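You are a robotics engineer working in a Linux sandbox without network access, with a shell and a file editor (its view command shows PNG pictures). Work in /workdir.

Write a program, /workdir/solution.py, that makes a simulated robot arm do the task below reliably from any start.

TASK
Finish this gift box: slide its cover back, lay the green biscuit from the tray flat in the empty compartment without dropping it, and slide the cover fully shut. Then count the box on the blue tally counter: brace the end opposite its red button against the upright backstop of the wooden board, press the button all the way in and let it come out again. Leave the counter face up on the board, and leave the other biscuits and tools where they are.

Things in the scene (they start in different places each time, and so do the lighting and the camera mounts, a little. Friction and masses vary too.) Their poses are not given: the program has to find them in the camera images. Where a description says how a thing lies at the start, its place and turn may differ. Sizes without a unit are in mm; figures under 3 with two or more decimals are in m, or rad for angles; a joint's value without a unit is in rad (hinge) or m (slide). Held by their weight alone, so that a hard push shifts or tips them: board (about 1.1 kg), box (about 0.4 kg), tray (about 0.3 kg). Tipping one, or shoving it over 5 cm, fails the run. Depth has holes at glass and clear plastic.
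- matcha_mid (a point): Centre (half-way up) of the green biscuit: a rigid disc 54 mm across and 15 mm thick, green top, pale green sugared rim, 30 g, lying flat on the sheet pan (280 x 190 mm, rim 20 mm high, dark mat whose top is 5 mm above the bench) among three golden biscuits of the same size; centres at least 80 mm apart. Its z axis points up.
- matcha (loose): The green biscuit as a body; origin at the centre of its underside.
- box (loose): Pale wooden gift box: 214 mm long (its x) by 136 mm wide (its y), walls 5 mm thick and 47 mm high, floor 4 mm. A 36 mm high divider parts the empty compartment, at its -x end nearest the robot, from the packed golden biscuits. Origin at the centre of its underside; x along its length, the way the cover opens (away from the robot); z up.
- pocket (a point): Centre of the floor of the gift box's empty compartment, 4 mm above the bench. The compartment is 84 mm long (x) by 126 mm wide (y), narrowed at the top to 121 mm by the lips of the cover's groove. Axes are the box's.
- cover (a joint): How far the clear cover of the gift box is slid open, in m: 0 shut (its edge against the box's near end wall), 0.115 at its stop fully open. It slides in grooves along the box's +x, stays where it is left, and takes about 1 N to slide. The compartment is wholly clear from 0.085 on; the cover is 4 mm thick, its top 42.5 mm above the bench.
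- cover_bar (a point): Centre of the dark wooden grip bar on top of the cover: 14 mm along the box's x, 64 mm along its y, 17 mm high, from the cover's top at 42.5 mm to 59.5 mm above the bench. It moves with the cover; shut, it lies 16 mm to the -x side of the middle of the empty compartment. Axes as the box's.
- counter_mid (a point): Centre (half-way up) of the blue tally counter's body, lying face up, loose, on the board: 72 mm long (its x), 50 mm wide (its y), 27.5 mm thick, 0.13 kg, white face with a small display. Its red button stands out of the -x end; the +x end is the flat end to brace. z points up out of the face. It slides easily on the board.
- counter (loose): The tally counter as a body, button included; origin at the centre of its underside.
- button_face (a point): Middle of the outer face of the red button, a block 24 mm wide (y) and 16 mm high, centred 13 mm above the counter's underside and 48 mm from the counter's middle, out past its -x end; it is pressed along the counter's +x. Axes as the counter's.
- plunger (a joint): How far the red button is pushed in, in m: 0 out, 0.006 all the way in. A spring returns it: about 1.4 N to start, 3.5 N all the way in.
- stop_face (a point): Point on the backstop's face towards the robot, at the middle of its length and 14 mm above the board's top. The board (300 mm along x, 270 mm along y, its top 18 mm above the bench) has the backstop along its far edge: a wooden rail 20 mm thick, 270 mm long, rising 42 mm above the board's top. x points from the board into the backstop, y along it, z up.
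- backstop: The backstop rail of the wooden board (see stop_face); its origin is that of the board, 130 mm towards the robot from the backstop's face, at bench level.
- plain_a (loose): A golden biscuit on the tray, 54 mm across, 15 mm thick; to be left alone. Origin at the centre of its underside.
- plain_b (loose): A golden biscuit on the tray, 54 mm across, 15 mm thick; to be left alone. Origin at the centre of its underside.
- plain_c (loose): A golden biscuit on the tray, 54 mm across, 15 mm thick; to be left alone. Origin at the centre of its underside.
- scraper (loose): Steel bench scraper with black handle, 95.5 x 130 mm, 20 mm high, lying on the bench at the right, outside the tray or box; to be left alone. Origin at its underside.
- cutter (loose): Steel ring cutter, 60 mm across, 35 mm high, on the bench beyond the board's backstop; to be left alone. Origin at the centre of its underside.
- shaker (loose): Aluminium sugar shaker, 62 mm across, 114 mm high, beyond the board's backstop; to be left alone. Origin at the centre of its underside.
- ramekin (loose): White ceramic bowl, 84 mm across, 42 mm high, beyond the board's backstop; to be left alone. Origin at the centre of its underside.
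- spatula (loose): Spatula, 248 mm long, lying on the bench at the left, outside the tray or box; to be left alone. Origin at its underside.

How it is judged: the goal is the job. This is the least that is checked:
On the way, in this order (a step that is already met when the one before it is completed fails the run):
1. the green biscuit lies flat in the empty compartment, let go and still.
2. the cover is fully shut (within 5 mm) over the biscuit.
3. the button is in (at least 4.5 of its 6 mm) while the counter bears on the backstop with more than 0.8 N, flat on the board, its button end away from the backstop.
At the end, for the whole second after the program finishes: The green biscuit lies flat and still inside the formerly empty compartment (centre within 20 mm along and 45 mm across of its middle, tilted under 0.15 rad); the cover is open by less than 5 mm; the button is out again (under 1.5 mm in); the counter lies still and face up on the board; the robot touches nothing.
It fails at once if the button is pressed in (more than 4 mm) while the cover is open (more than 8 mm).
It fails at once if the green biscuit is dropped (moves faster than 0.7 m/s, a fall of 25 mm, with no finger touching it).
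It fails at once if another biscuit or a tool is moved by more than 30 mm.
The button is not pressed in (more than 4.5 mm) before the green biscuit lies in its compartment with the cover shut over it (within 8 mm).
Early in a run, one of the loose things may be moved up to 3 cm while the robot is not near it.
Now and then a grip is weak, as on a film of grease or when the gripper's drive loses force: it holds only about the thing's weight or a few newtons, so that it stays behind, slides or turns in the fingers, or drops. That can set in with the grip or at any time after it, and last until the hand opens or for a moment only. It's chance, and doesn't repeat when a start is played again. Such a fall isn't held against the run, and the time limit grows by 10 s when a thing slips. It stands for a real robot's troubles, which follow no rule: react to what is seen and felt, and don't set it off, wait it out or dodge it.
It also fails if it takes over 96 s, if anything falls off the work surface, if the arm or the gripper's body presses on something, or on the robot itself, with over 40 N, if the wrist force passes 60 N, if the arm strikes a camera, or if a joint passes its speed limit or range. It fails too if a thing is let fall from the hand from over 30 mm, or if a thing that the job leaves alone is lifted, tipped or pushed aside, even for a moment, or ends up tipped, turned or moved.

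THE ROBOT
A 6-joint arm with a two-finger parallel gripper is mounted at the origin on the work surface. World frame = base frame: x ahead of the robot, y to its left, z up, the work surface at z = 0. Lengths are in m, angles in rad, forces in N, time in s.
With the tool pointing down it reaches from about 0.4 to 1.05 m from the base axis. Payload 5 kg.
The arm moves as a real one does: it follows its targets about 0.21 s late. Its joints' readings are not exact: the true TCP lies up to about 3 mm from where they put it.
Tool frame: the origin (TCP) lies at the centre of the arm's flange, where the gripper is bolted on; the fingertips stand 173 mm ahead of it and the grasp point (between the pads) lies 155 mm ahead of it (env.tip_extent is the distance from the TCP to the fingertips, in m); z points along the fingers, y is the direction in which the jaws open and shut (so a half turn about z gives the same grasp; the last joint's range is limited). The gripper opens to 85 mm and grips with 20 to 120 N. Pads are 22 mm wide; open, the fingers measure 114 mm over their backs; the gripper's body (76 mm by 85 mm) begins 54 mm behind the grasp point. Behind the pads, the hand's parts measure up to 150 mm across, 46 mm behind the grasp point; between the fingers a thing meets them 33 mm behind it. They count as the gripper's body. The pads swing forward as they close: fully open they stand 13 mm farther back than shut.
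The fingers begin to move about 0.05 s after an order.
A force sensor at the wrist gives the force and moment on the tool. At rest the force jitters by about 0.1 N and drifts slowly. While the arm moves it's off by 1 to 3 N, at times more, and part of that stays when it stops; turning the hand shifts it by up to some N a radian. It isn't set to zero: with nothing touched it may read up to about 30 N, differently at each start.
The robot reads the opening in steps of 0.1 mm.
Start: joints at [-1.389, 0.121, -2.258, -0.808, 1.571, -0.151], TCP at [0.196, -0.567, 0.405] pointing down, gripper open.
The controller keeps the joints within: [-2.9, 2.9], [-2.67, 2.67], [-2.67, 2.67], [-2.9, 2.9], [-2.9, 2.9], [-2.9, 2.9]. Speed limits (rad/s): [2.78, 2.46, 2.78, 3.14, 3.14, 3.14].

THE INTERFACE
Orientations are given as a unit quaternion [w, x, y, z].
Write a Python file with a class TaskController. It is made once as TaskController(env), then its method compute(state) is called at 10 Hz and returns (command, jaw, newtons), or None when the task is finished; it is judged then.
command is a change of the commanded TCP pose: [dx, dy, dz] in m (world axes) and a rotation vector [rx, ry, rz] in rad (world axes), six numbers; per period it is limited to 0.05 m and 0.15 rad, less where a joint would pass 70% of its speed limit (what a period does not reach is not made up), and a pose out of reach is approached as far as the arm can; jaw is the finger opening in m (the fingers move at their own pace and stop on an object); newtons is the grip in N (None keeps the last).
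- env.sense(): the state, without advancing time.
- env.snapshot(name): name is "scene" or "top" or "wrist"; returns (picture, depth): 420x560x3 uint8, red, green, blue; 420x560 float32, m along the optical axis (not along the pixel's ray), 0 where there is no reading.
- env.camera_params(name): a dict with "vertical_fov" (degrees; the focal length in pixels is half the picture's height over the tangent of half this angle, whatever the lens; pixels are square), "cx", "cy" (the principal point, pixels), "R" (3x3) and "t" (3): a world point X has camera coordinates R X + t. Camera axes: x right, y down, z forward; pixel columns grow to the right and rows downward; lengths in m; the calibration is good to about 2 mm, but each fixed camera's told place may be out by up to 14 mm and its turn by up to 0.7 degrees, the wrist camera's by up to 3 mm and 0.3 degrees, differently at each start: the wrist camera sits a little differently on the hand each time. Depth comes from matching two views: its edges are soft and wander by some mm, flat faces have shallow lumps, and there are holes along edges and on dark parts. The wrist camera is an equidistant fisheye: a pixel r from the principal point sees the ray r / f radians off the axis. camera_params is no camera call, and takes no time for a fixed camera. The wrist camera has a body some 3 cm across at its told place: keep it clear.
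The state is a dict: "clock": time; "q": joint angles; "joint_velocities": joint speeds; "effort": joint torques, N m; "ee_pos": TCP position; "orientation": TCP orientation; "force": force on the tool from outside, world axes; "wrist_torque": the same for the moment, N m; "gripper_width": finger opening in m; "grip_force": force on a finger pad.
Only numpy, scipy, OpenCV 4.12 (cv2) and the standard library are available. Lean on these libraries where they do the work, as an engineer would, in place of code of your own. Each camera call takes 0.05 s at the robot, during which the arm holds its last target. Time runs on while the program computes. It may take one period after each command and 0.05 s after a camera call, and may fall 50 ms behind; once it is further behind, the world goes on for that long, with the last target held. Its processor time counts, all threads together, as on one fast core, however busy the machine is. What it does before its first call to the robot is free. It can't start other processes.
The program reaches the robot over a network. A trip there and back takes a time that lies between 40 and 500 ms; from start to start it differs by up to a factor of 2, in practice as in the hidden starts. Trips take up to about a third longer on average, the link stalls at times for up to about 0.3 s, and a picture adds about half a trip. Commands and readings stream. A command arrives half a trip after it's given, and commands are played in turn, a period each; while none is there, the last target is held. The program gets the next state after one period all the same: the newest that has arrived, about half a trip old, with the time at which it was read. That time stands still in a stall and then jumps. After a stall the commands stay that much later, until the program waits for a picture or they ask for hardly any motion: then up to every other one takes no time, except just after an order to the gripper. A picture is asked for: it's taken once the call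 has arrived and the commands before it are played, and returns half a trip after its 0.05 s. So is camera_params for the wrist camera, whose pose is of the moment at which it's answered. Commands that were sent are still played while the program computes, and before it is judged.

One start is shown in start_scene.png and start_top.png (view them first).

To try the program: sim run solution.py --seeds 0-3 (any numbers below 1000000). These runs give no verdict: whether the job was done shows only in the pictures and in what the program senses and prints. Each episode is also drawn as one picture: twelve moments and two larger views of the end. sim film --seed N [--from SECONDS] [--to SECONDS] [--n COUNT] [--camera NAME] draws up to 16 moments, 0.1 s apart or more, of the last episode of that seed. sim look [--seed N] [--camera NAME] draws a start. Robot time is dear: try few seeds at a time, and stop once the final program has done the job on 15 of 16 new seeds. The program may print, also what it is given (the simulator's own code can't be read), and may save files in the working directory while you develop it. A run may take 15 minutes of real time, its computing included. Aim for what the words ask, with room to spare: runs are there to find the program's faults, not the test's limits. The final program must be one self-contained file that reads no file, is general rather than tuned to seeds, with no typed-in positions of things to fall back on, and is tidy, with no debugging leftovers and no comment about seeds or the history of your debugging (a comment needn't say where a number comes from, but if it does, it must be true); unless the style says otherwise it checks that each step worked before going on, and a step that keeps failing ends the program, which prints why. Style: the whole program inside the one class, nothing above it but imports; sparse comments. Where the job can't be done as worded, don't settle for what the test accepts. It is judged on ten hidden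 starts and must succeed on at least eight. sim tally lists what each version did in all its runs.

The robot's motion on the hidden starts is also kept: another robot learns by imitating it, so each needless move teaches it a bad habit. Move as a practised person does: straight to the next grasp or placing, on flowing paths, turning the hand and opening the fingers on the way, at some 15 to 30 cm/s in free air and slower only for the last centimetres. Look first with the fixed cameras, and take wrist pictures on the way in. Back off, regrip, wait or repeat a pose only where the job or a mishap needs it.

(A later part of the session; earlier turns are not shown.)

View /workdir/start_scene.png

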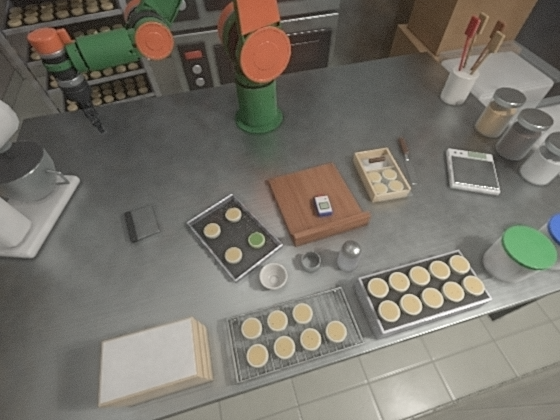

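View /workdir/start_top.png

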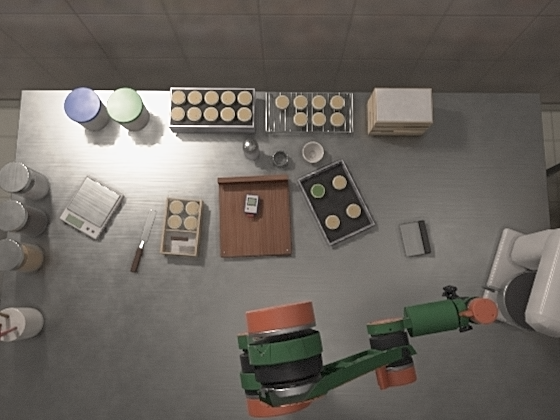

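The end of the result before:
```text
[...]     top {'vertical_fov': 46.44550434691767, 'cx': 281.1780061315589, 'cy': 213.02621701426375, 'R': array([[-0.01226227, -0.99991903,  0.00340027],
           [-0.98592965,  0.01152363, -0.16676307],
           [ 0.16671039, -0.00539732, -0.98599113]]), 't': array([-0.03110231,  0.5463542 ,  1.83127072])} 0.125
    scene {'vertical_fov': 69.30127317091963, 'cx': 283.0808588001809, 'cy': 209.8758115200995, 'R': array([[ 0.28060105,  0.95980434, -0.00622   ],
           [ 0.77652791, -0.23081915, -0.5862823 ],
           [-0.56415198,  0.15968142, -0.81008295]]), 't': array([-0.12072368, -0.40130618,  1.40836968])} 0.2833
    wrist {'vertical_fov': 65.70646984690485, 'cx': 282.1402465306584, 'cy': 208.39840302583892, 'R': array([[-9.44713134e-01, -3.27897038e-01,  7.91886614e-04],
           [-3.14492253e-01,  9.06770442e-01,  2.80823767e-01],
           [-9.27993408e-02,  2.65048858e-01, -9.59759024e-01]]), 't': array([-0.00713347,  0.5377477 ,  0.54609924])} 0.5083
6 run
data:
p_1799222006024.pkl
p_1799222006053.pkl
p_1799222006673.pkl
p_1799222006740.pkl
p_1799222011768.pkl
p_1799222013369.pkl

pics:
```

```bash
cd /workdir; cat > v1.py <<'E'
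import pickle,glob,cv2,numpy as np
from scipy.spatial.transform import Rotation as Ro
fs=sorted(glob.glob('data/p_*'))
tiles=[];dt=[]
for f in fs:
    d=pickle.load(open(f,'rb'))
    im,dep=d['top'];p=d['top_p']
    fo=210/np.tan(np.radians(p['vertical_fov'])/2)
    v,u=np.mgrid[:420,:560]
    P=(np.stack([(u-p['cx'])/fo*dep,(v-p['cy'])/fo*dep,dep],-1)-p['t'])@p['R']
    print(-p['R'].T@p['t'])
    tiles.append(cv2.resize(im[120:290,110:450,::-1],None,fx=2.6,fy=2.6,interpolation=cv2.INTER_CUBIC))
    z=cv2.applyColorMap(np.clip((P[...,2]+.02)/.09*255,0,255).astype('u1'),cv2.COLORMAP_TURBO);z[dep==0]=0
    dt.append(cv2.resize(z[120:290,110:450],None,fx=2.6,fy=2.6,interpolation=cv2.INTER_NEAREST))
g=lambda t:np.vstack([np.hstack(t[i:i+2]) for i in (0,2,4)])
cv2.imwrite('a.png',g(tiles));cv2.imwrite('b.png',g(dt))
cv2.imwrite('c.png',d['wrist'][0][...,::-1])
st=d['st'];R=Ro.from_quat(st['orientation'],scalar_first=True).as_matrix();p=d['wrist_p']
print(R,R.T@p['R'].T,R.T@(-p['R'].T@p['t']-st['ee_pos']))
E
python3 v1.py
```

View /workdir/a.png

View /workdir/b.png

View /workdir/c.png

```text
[ 0.22500029 -0.00395348  1.86651049]
[ 0.25780664 -0.03945514  1.90791689]
[ 0.22983236 -0.036438    1.8766946 ]
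[ 0.23553494 -0.02764933  1.89097473]
[ 0.24333046 -0.03429047  1.88679914]
[ 0.23299357 -0.02751181  1.89683415]
[[ 3.26691075e-01 -9.45131156e-01 -2.00467851e-04]
 [-9.45130509e-01 -3.26691088e-01  1.11984861e-03]
 [-1.12389487e-03 -1.76376262e-04 -9.99999353e-01]] [[ 1.27525584e-03 -9.60073838e-01 -2.79743811e-01]
 [ 9.99998717e-01  9.53073149e-04  1.28772684e-03]
 [-9.69696532e-04 -2.79745094e-01  9.60073821e-01]] [0.06971289 0.00600298 0.03094548]
```

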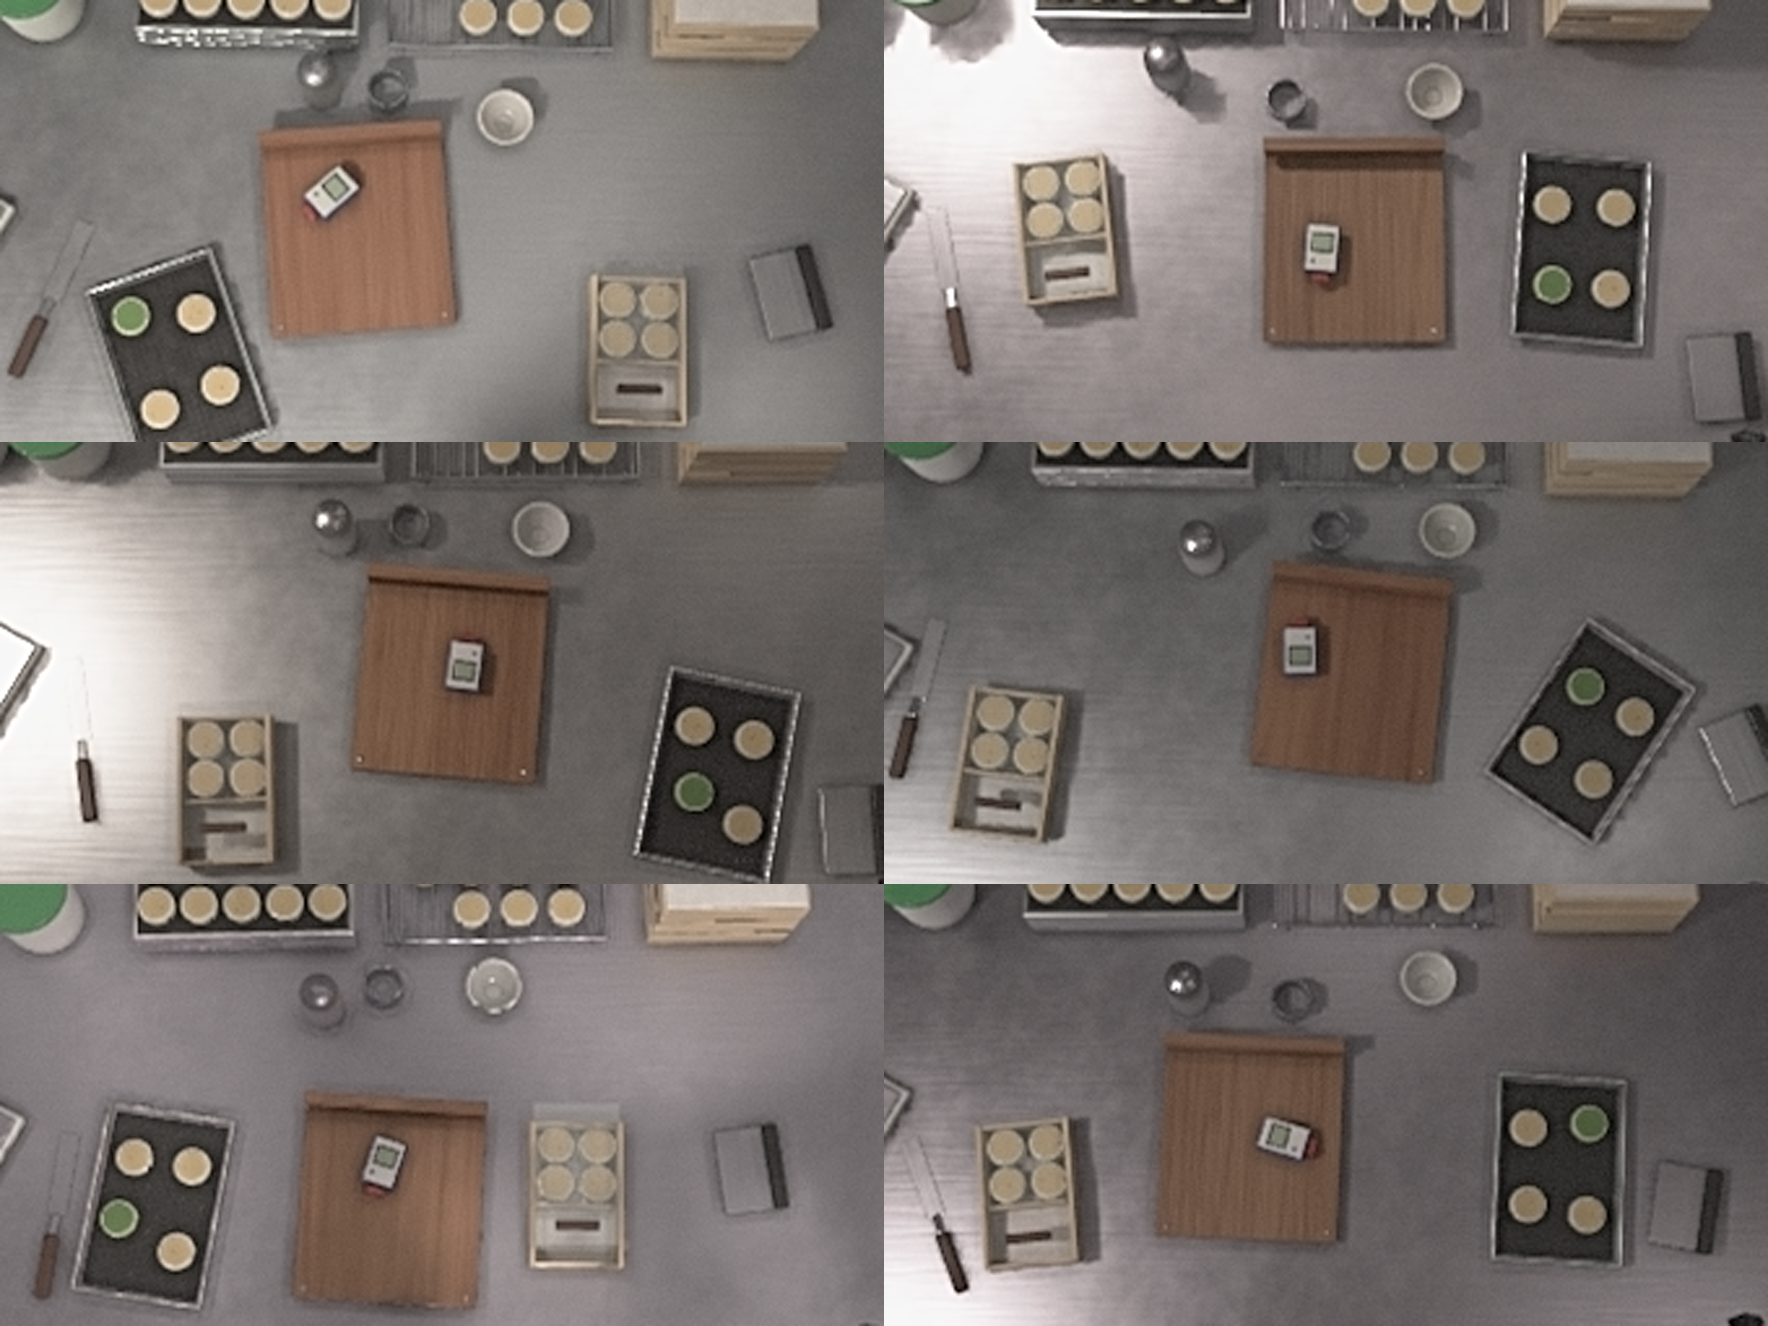

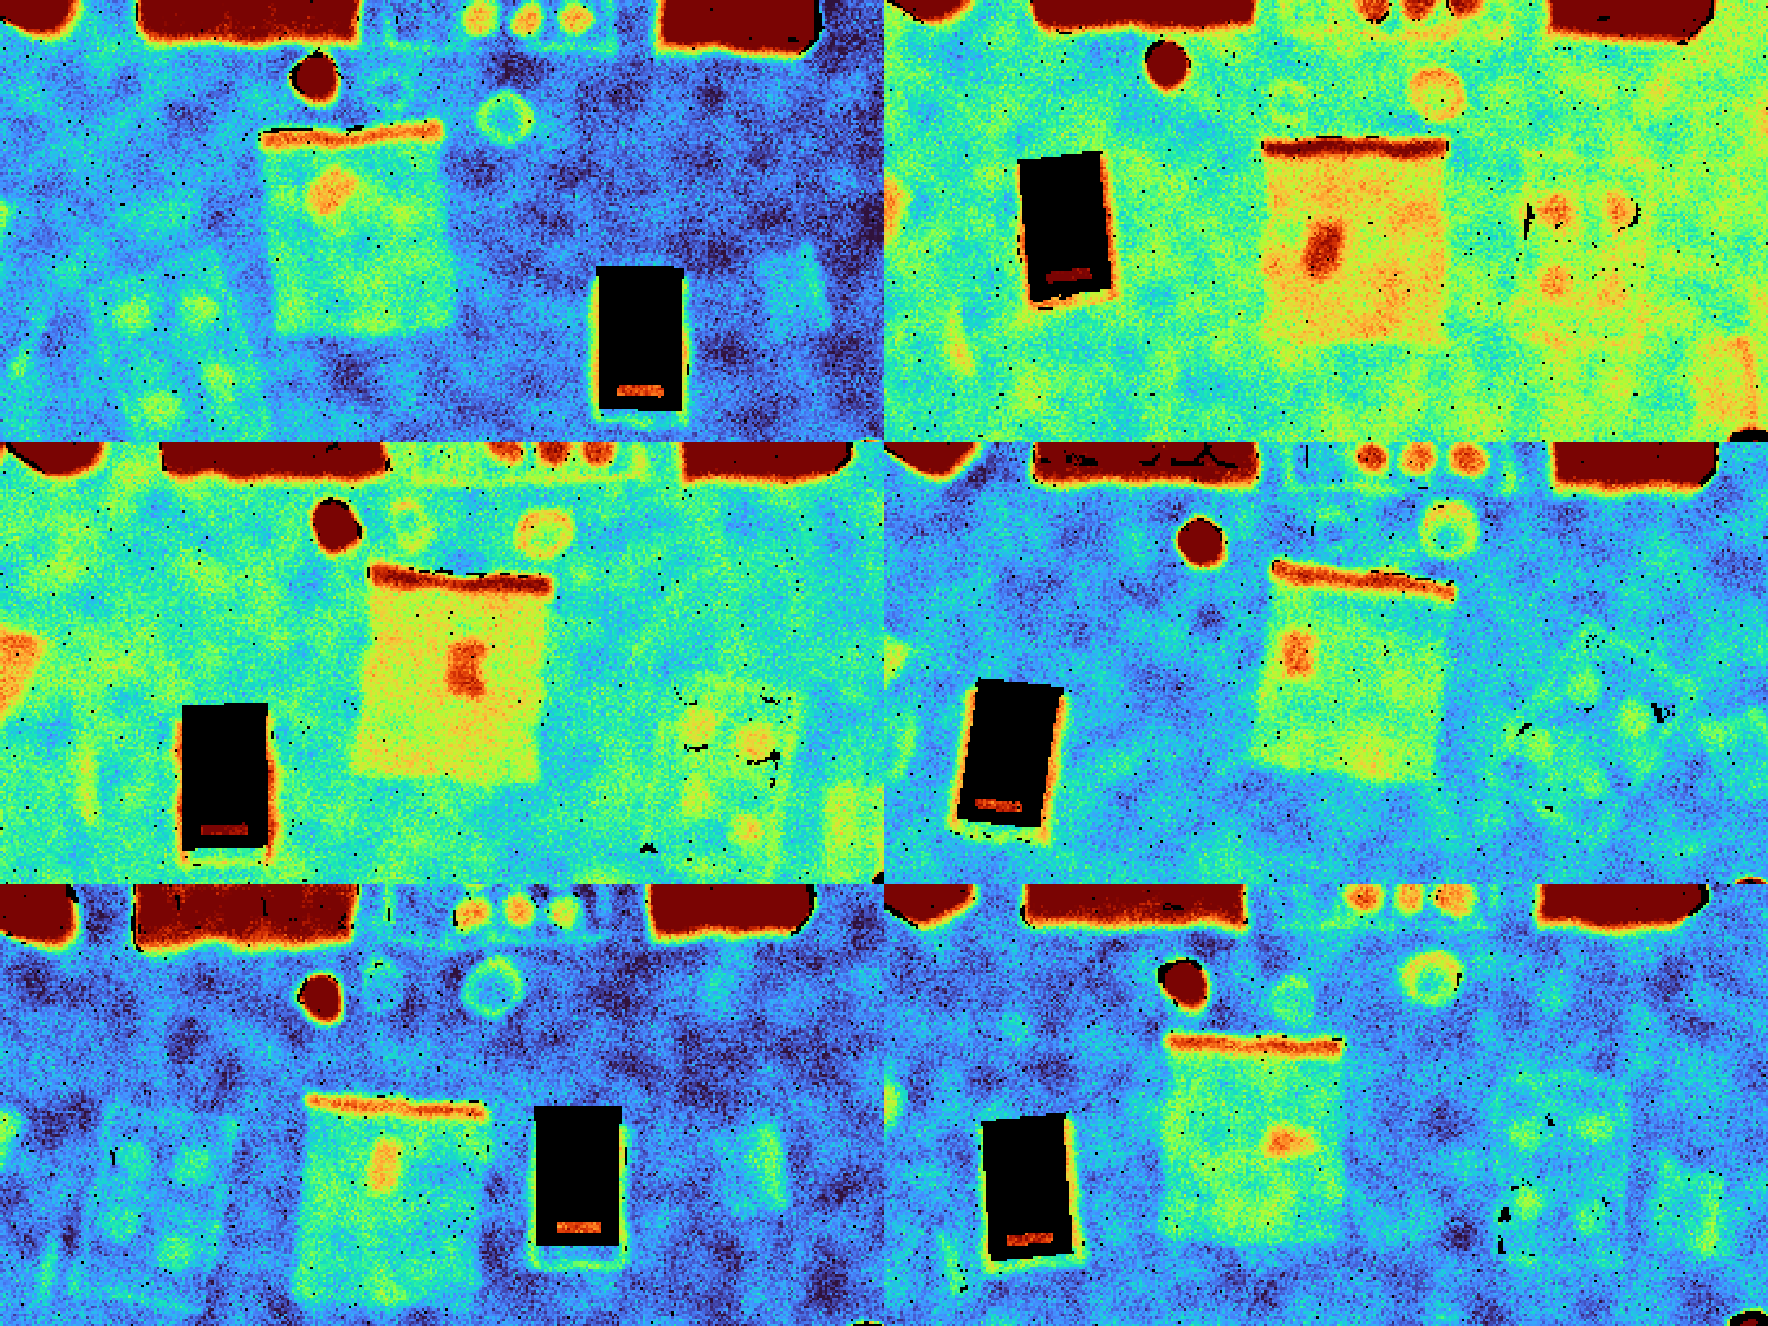

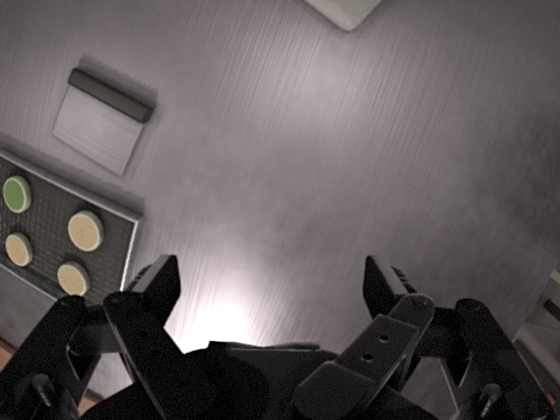

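```bash
cd /workdir; cat > v2.py <<'E'
import pickle,glob,cv2,numpy as np
fs=sorted(glob.glob('data/p_*'))
rows=[]
for f in fs:
    d=pickle.load(open(f,'rb'))
    im,dep=d['wrist']
    g=(255*(im[...,::-1]/255.)**.6).astype('u1')
    z=cv2.applyColorMap(np.clip((dep-.08)/.1*255,0,255).astype('u1'),cv2.COLORMAP_TURBO);z[dep==0]=0
    rows.append(cv2.resize(np.hstack([g[240:310,120:200],g[240:310,345:425],z[240:310,120:200],z[240:310,345:425]]),None,fx=3.5,fy=3.5,interpolation=cv2.INTER_NEAREST))
cv2.imwrite('a.png',np.vstack(rows))
z=cv2.applyColorMap(np.clip((dep)/.5*255,0,255).astype('u1'),cv2.COLORMAP_TURBO);z[dep==0]=0
cv2.imwrite('b.png',z)
p=d['wrist_p'];fo=210/np.tan(np.radians(p['vertical_fov'])/2)
from scipy.spatial.transform import Rotation as Ro
st=d['st'];R=Ro.from_quat(st['orientation'],scalar_first=True).as_matrix()
for y in (-1,1):
  for x in (-1,1):
    c=p['R']@(st['ee_pos']+R@[.011*x,y*.0427,.1602])+p['t'];r=np.hypot(*c[:2]);print(x,y,c[:2]/r*fo*np.arctan2(r,c[2])+[p['cx'],p['cy']],c[2])
E
python3 v2.py
```

View /workdir/a.png

View /workdir/b.png

```text
-1 -1 [179.81027636 294.73914653] 0.14661009810865577
1 -1 [173.85562775 253.04685251] 0.14045573427676283
-1 1 [359.45686138 296.09977797] 0.14672006998048776
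1 1 [364.21616681 253.92729822] 0.14056570614859487
```

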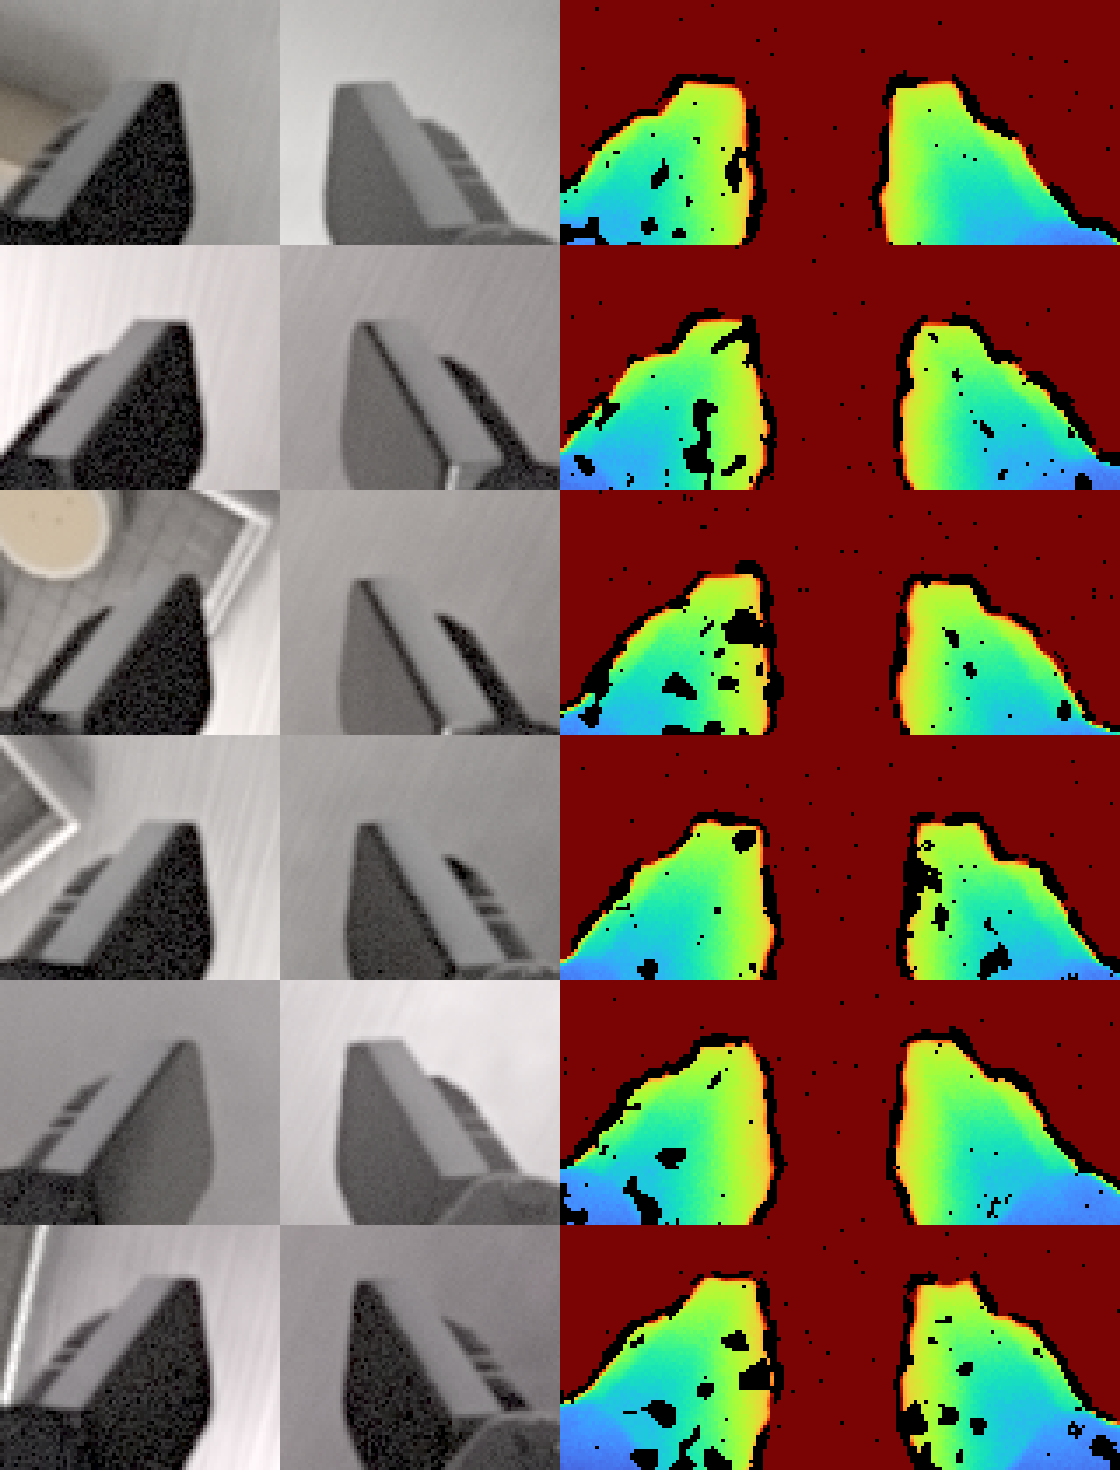

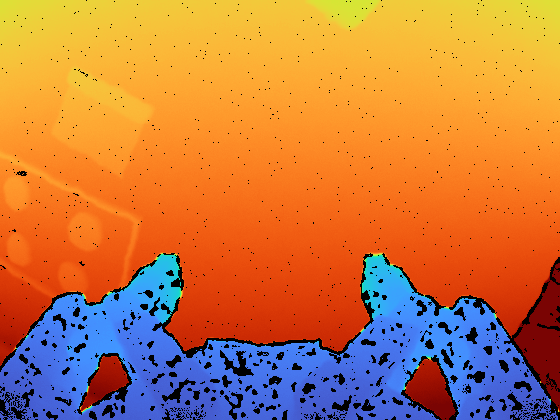

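```bash
cd /workdir; python3 -c "import matplotlib; print(matplotlib.__version__)"; cat > v3.py <<'E'
import pickle,glob,cv2,numpy as np
from scipy.spatial.transform import Rotation as Ro
fs=sorted(glob.glob('data/p_*'))
rows=[]
for f in fs:
    d=pickle.load(open(f,'rb'))
    im,dep=d['wrist']
    p=d['wrist_p'];fo=210/np.tan(np.radians(p['vertical_fov'])/2)
    st=d['st'];R=Ro.from_quat(st['orientation'],scalar_first=True).as_matrix()
    v,u=np.mgrid[:420,:560];a=(u-p['cx'])/fo;b=(v-p['cy'])/fo;r=np.hypot(a,b);k=np.tan(np.minimum(r,1.5))/r
    W=(np.stack([a*k*dep,b*k*dep,dep],-1)-p['t'])@p['R']
    P=(W-st['ee_pos'])@R*1000
    m=(dep>.3)&(abs(W[...,2])<.01)&(r<.6)
    c=np.linalg.lstsq(np.c_[W[m][:,:2]-st['ee_pos'][:2],np.ones(m.sum())],W[m][:,2],rcond=None)[0]
    print('plane',np.degrees(c[:2]).round(2),c[2]*1000)
    Q=P[(dep>0)&(P[...,2]<175)&(P[...,2]>100)]
    t=np.zeros((240,1500,3),'u1')
    for s in(-1,1):
        q=Q[Q[:,1]*s>0]
        A=q[(q[:,2]>130)&(q[:,2]<150)&(abs(q[:,0])<6)&(abs(q[:,1])<48)]
        B=q[(q[:,2]>130)&(q[:,2]<150)&(q[:,0]>6)&(abs(abs(q[:,1]-0)-abs(np.median(A[:,1]))-3.5)<1.5)]
        print('  y',np.median(A[:,1]).round(2),'x',np.median(B[:,0]).round(2),'z',np.percentile(q[:,2],[95,98]).round(1))
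        for x,y,z in q:
            col=(255,255,0) if s<0 else (0,200,255)
            cv2.circle(t,(int(250+y*3),int((z-100)*3)),0,col)
            cv2.circle(t,(int(700+s*100+x*3),int((z-100)*3)),0,col)
            if z>125: cv2.circle(t,(int(1200+y*3),int(120-x*3)),0,col)
    t[180]=80
    rows.append(t)
cv2.imwrite('a.png',np.vstack(rows))
E
python3 v3.py
```

View /workdir/a.png

```text
plane [-0.06  0.11] 2.0585529679584114
  y -44.72 x 8.26 z [151.7 158.1]
  y 40.68 x 8.69 z [150.  155.7]
plane [0.06 0.13] 3.2168987348942175
  y -42.42 x 9.68 z [150.9 156.1]
  y 42.87 x 10.04 z [149.5 154.5]
plane [0.09 0.08] 0.8370481584336642
  y -42.15 x 7.15 z [151.6 157.6]
  y 43.31 x 7.32 z [151.5 157.6]
plane [0.13 0.15] 5.283881925976076
  y -41.06 x 8.39 z [149.9 156.3]
  y 43.49 x 8.54 z [148.9 153.9]
plane [-0.07  0.13] -0.4166046218684082
  y -42.35 x 9.97 z [153.6 158.7]
  y 42.88 x 10.51 z [151.7 157. ]
plane [0.17 0.11] -1.2589843288158264
  y -41.88 x 11.5 z [152.3 157.9]
  y 43.96 x 11.41 z [151.2 157.4]
Traceback (most recent call last):
  File "<string>", line 1, in <module>
    import matplotlib; print(matplotlib.__version__)
    ^^^^^^^^^^^^^^^^^
ModuleNotFoundError: No module named 'matplotlib'
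```

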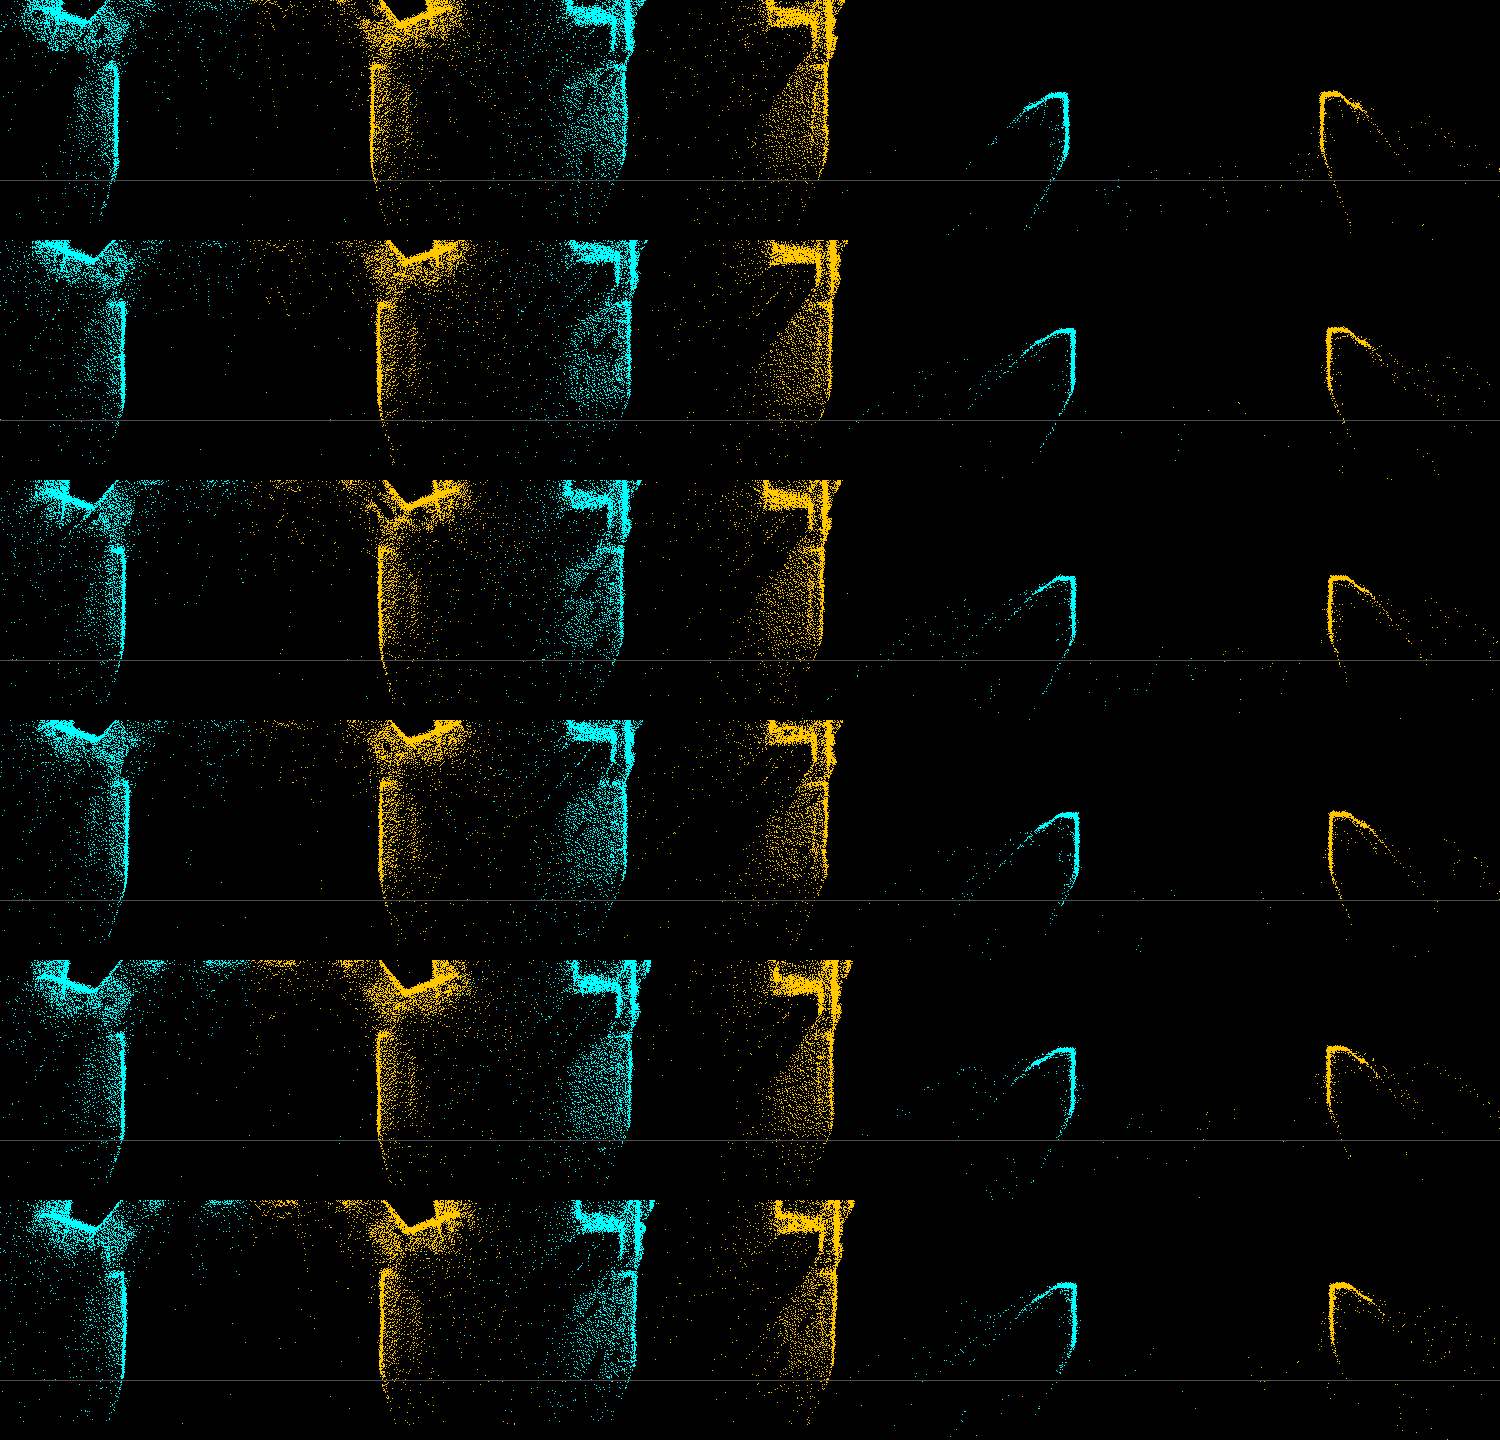

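```bash
cd /workdir; cat > v4.py <<'E'
import pickle,glob,cv2,numpy as np
fs=sorted(glob.glob('data/p_*'))
rows=[]
for f in fs:
    d=pickle.load(open(f,'rb'))
    im,dep=d['top']
    c=im[130:300,130:430].astype('f4')+4
    r,g,b=c[...,0],c[...,1],c[...,2]
    n=lambda x,lo,hi:cv2.applyColorMap(np.clip((x-lo)/(hi-lo)*255,0,255).astype('u1'),cv2.COLORMAP_TURBO)
    rows.append(cv2.resize(np.hstack([c[...,::-1].clip(0,255).astype('u1'),n(np.log(r/g),-.5,1),n(np.log(g/b),-.5,1)]),None,fx=2,fy=2,interpolation=cv2.INTER_NEAREST))
cv2.imwrite('a.png',np.vstack(rows[:3]));cv2.imwrite('b.png',np.vstack(rows[3:]))
E
python3 v4.py
```

View /workdir/a.png

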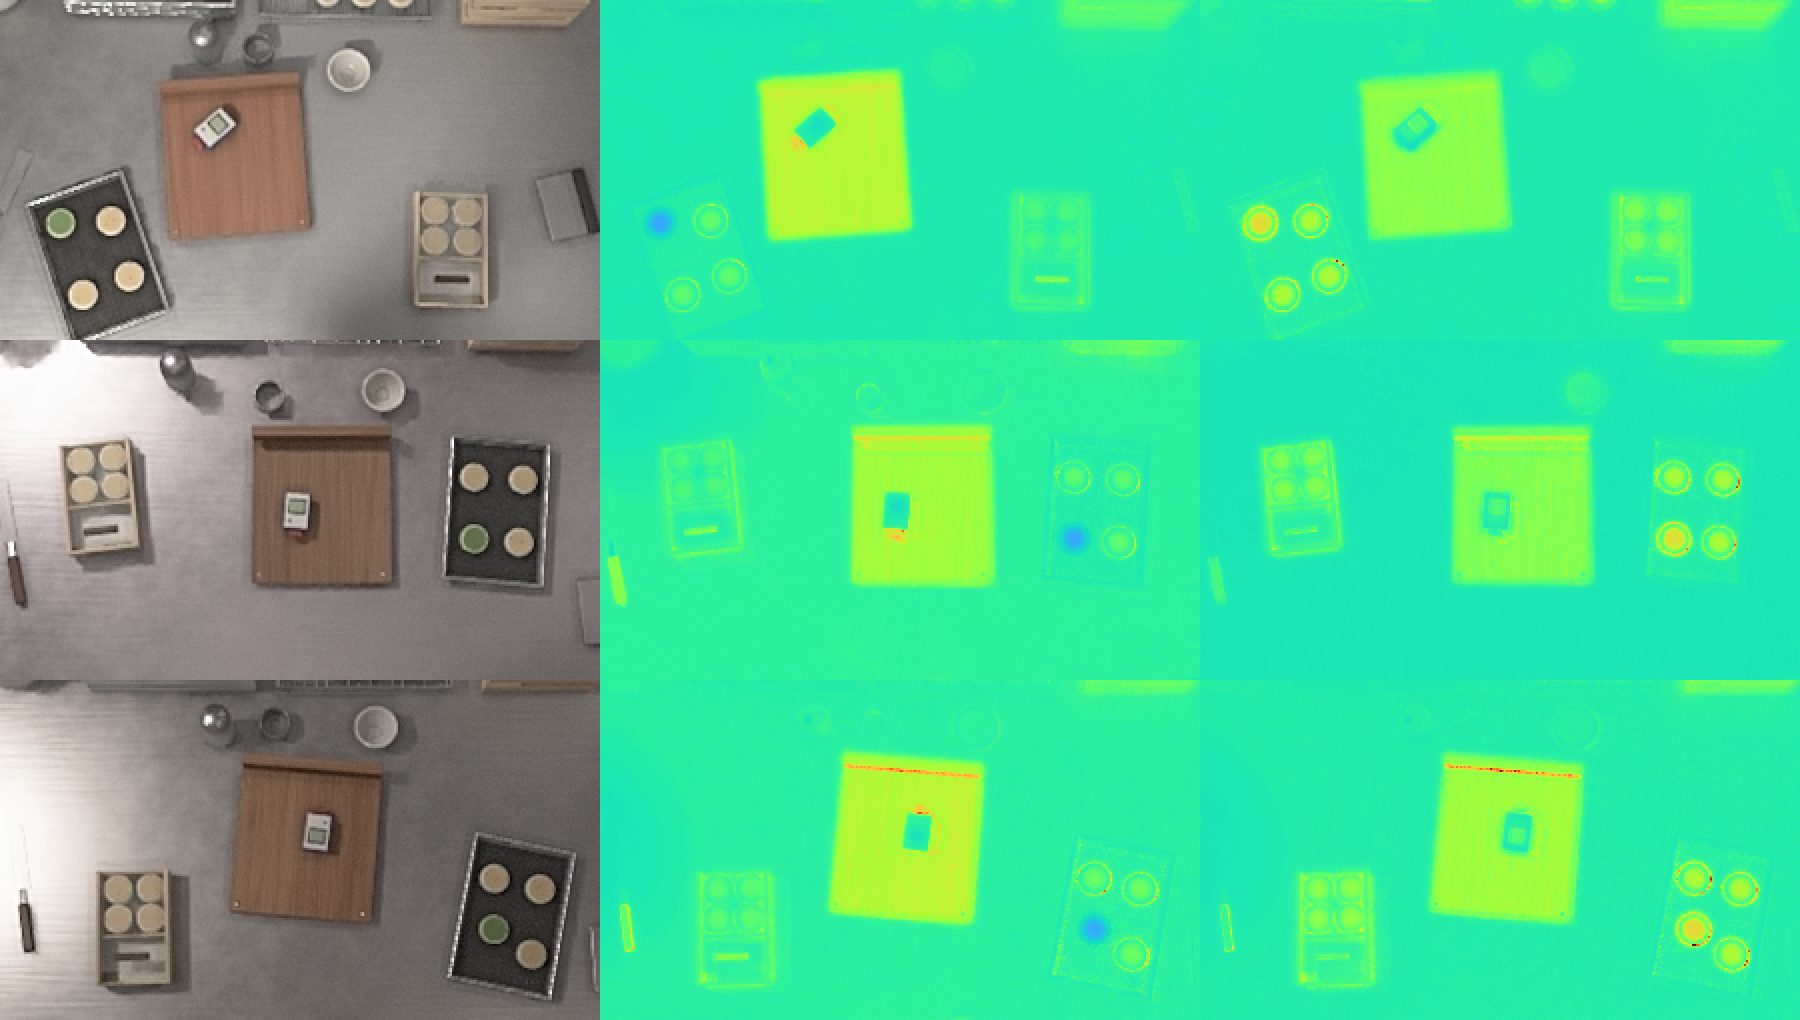

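```bash
cd /workdir; cat > base.py <<'E'
import cv2
import numpy as np
from scipy.spatial.transform import Rotation
from types import SimpleNamespace
import pickle,time

class TaskController:
    DT = 0.1
    LEVER = 0.2

    def __init__(self, env):
        self.env = env
        self.state = env.sense()
        self.cmd = self.measured()
        self.jaw = 0.085
        self.log=[];self.views=[]
        self.job = self.run()

    def compute(self, state):
        self.state = state
        target = next(self.job, None)
        if target is None:
            pickle.dump((self.log,self.views),open('/workdir/data/e_%d.pkl'%(time.time()*1000),'wb'))
            return None
        step = target - self.cmd
        self.cmd = np.array(target)
        self.log.append((state,self.cmd,self.measured(),self.jaw))
        return [*step[:3], 0.0, 0.0, step[3]], self.jaw, 30.

    def tool_rotation(self):
        return Rotation.from_quat(np.roll(self.state["orientation"], -1)).as_matrix()

    def measured(self):
        R = self.tool_rotation()
        q = self.state["q"]
        yaw = q[0] - q[5] + self.wrap(np.arctan2(R[1, 0], R[0, 0]) - q[0] + q[5])
        return np.append(self.state["ee_pos"] - [0, 0, self.env.tip_extent], yaw)

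    @staticmethod
    def wrap(a, period=2 * np.pi):
        return (a + period / 2) % period - period / 2

    def path(self, *legs):
        scale = np.array([1, 1, 1, self.LEVER])
        pts = [self.cmd * scale] + [np.asarray(l[0]) * scale for l in legs]
        nodes, limit = [pts[0]], [0.0]
        for i, (_, speed, blend) in enumerate(legs, 1):
            a, b = pts[i - 1], pts[i]
            n_in = np.linalg.norm(b - a)
            if n_in < 1e-5: continue
            n_out = np.linalg.norm(pts[i + 1] - b) if i < len(legs) else 0
            r = min(blend, np.linalg.norm(b - nodes[-1]), 0.6 * n_out)
            p = b + (a - b) * r / n_in
            n = int(np.linalg.norm(p - nodes[-1]) / 0.001)
            piece = list(np.linspace(nodes[-1], p, n + 2)[1:]) if n or not r else []
            if r > 0:
                q = b + (pts[i + 1] - b) * r / n_out
                t = np.linspace(0, 1, int(r / 0.0005) + 3)[1:, None]
                piece += list((1 - t) ** 2 * p + 2 * t * (1 - t) * b + t ** 2 * q)
            nodes += piece
            limit += [speed] * len(piece)
        nodes, v = np.array(nodes), np.array(limit)
        d = np.diff(nodes, axis=0)
        ds = np.linalg.norm(d, axis=1)
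        acc = 0.7
        bend = np.linalg.norm(np.diff(d / ds[:, None], axis=0), axis=1) / ds[1:]
        v[1:-1] = np.minimum(v[1:-1], np.sqrt(1.5*acc / (bend + 1e-6)))
        v[-1] = 0
        for i in range(len(ds)):
            v[i + 1] = min(v[i + 1], np.sqrt(v[i] ** 2 + 2 * acc * ds[i]))
        for i in reversed(range(len(ds))):
            v[i] = min(v[i], np.sqrt(v[i + 1] ** 2 + 2 * acc * ds[i]))
        t = np.append(0, np.cumsum(2 * ds / (v[:-1] + v[1:])))
        ticks = np.linspace(0, t[-1], int(np.ceil(t[-1] / self.DT)) + 1)[1:]
        return np.stack([np.interp(ticks, t, c) for c in nodes.T], 1) / scale

    def look(self,name,tag):
        im,dep=self.env.snapshot(name)
        st=self.env.sense()
        p=self.env.camera_params(name)
        v=SimpleNamespace(rgb=im,depth=dep,R=p['R'],t=p['t'],c=np.array([p['cx'],p['cy']]),f=210/np.tan(np.radians(p['vertical_fov'])/2),fisheye=name=='wrist',st=st,tag=tag)
        self.views.append(v)
        return v

    def at(self,v,uv,z):
        ray=np.append((np.array(uv)-v.c)/v.f,1)@v.R;o=-v.t@v.R
        return (o+ray*(z-o[2])/ray[2])[:2]

    def go(self,*legs,wait=6):
        yield from self.path(*legs)
        for _ in range(wait): yield self.cmd

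    def run(self):
        self.look('wrist','start')
        v=self.look('top','top')
        c=np.log(v.rgb.astype('f4')+4);rg=c[...,0]-c[...,1]
        roi=np.zeros((420,560),bool);roi[145:300,120:440]=1
        def big(m):
            n,l,s,ce=cv2.connectedComponentsWithStats((m&roi).astype('u1'));k=1+s[1:,4].argmax();return l==k
        def rect(m,z):
            P=np.array([self.at(v,p,z) for p in np.argwhere(m)[:,::-1]],'f4');(x,y),(w,h),a=cv2.minAreaRect(P)
            return np.array([x,y]),self.wrap(np.radians(a)+(h>w)*np.pi/2,np.pi)
        cov,by=rect(big(v.depth==0),.0425)
        gr,_=rect(big(rg<-.12),.02)
        bm=big(rg>.25);bc,bw=rect(bm,.018)
        hull=cv2.fillConvexPoly(np.zeros((420,560),'u1'),cv2.convexHull(np.argwhere(bm)[:,::-1].astype('i4')),1)
        cc,cw=rect(big((cv2.erode(hull,np.ones((5,5)))>0)&~bm),.045)
        print(cov,by,gr,bc,bw,cc,cw)
        e=lambda a:np.array([np.cos(a),np.sin(a)])
        p=cov-.11*e(by)
        yield from self.go(([*p,.13,by],.3,0));self.look('wrist','box')
        self.jaw=0.0
        yield from self.go(([*(p+.11*e(by)),.08,by],.3,0));self.look('wrist','box2')
        self.jaw=.07
        yield from self.go(([*gr,.09,0],.3,0));self.look('wrist','bis')
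        yield from self.go(([*cc,.1,cw],.3,0));self.look('wrist','cnt')
        p=bc+.06*e(bw)
        yield from self.go(([*p,.06,bw],.3,0));self.look('wrist','stop')
        self.look('top','top2')
E
sim run base.py --seeds 0-3
```

```text
seed 0: ran (17.27 s, 0.07 s of it while the program computed)
  peaks (forces smoothed over 0.04 s; joint_speed as a share of its limit): {'wrist_N': 0.98, 'joint_speed': 0.3}
  printed:
    [0.45277309 0.44535771] -0.13217588069394104 [ 0.55776095 -0.40826786] [ 0.58016235 -0.05778232] -0.12037368284909089 [0.59835452 0.01769298] 0.012234327980931381
seed 1: ran (14.88 s, 0.11 s of it while the program computed)
  peaks (forces smoothed over 0.04 s; joint_speed as a share of its limit): {'wrist_N': 0.79, 'joint_speed': 0.42}
  printed:
    [ 0.41587812 -0.29915687] -0.006189985321671365 [0.43744966 0.44012889] [0.57533306 0.11400871] 0.08727812225186393 [0.61970776 0.14949048] -0.771283010145865
seed 2: ran (16.23 s, 0.11 s of it while the program computed)
  peaks (forces smoothed over 0.04 s; joint_speed as a share of its limit): {'wrist_N': 1.04, 'joint_speed': 0.31}
  printed:
    [0.42380023 0.32614988] 0.025835904140157906 [ 0.39899826 -0.35724926] [ 0.5768106  -0.00498545] -0.08179965867205574 [ 0.5837844 -0.023042 ] -0.003839612501622014
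seed 3: ran (15.67 s, 0.05 s of it while the program computed)
  peaks (forces smoothed over 0.04 s; joint_speed as a share of its limit): {'wrist_N': 1.12, 'joint_speed': 0.25}
  printed:
    [0.55422878 0.35004506] 0.1317815331155272 [ 0.4792507  -0.37752238] [ 0.51689595 -0.07059999] 0.015985835623552713 [ 0.54238415 -0.02732997] 0.09423445714434076
seed 0 drawn, picture: /workdir/pics/film_10_0.png
seed 1 drawn, picture: /workdir/pics/film_10_1.png
seed 2 drawn, picture: /workdir/pics/film_10_2.png
seed 3 drawn, picture: /workdir/pics/film_10_3.png
4 run
```

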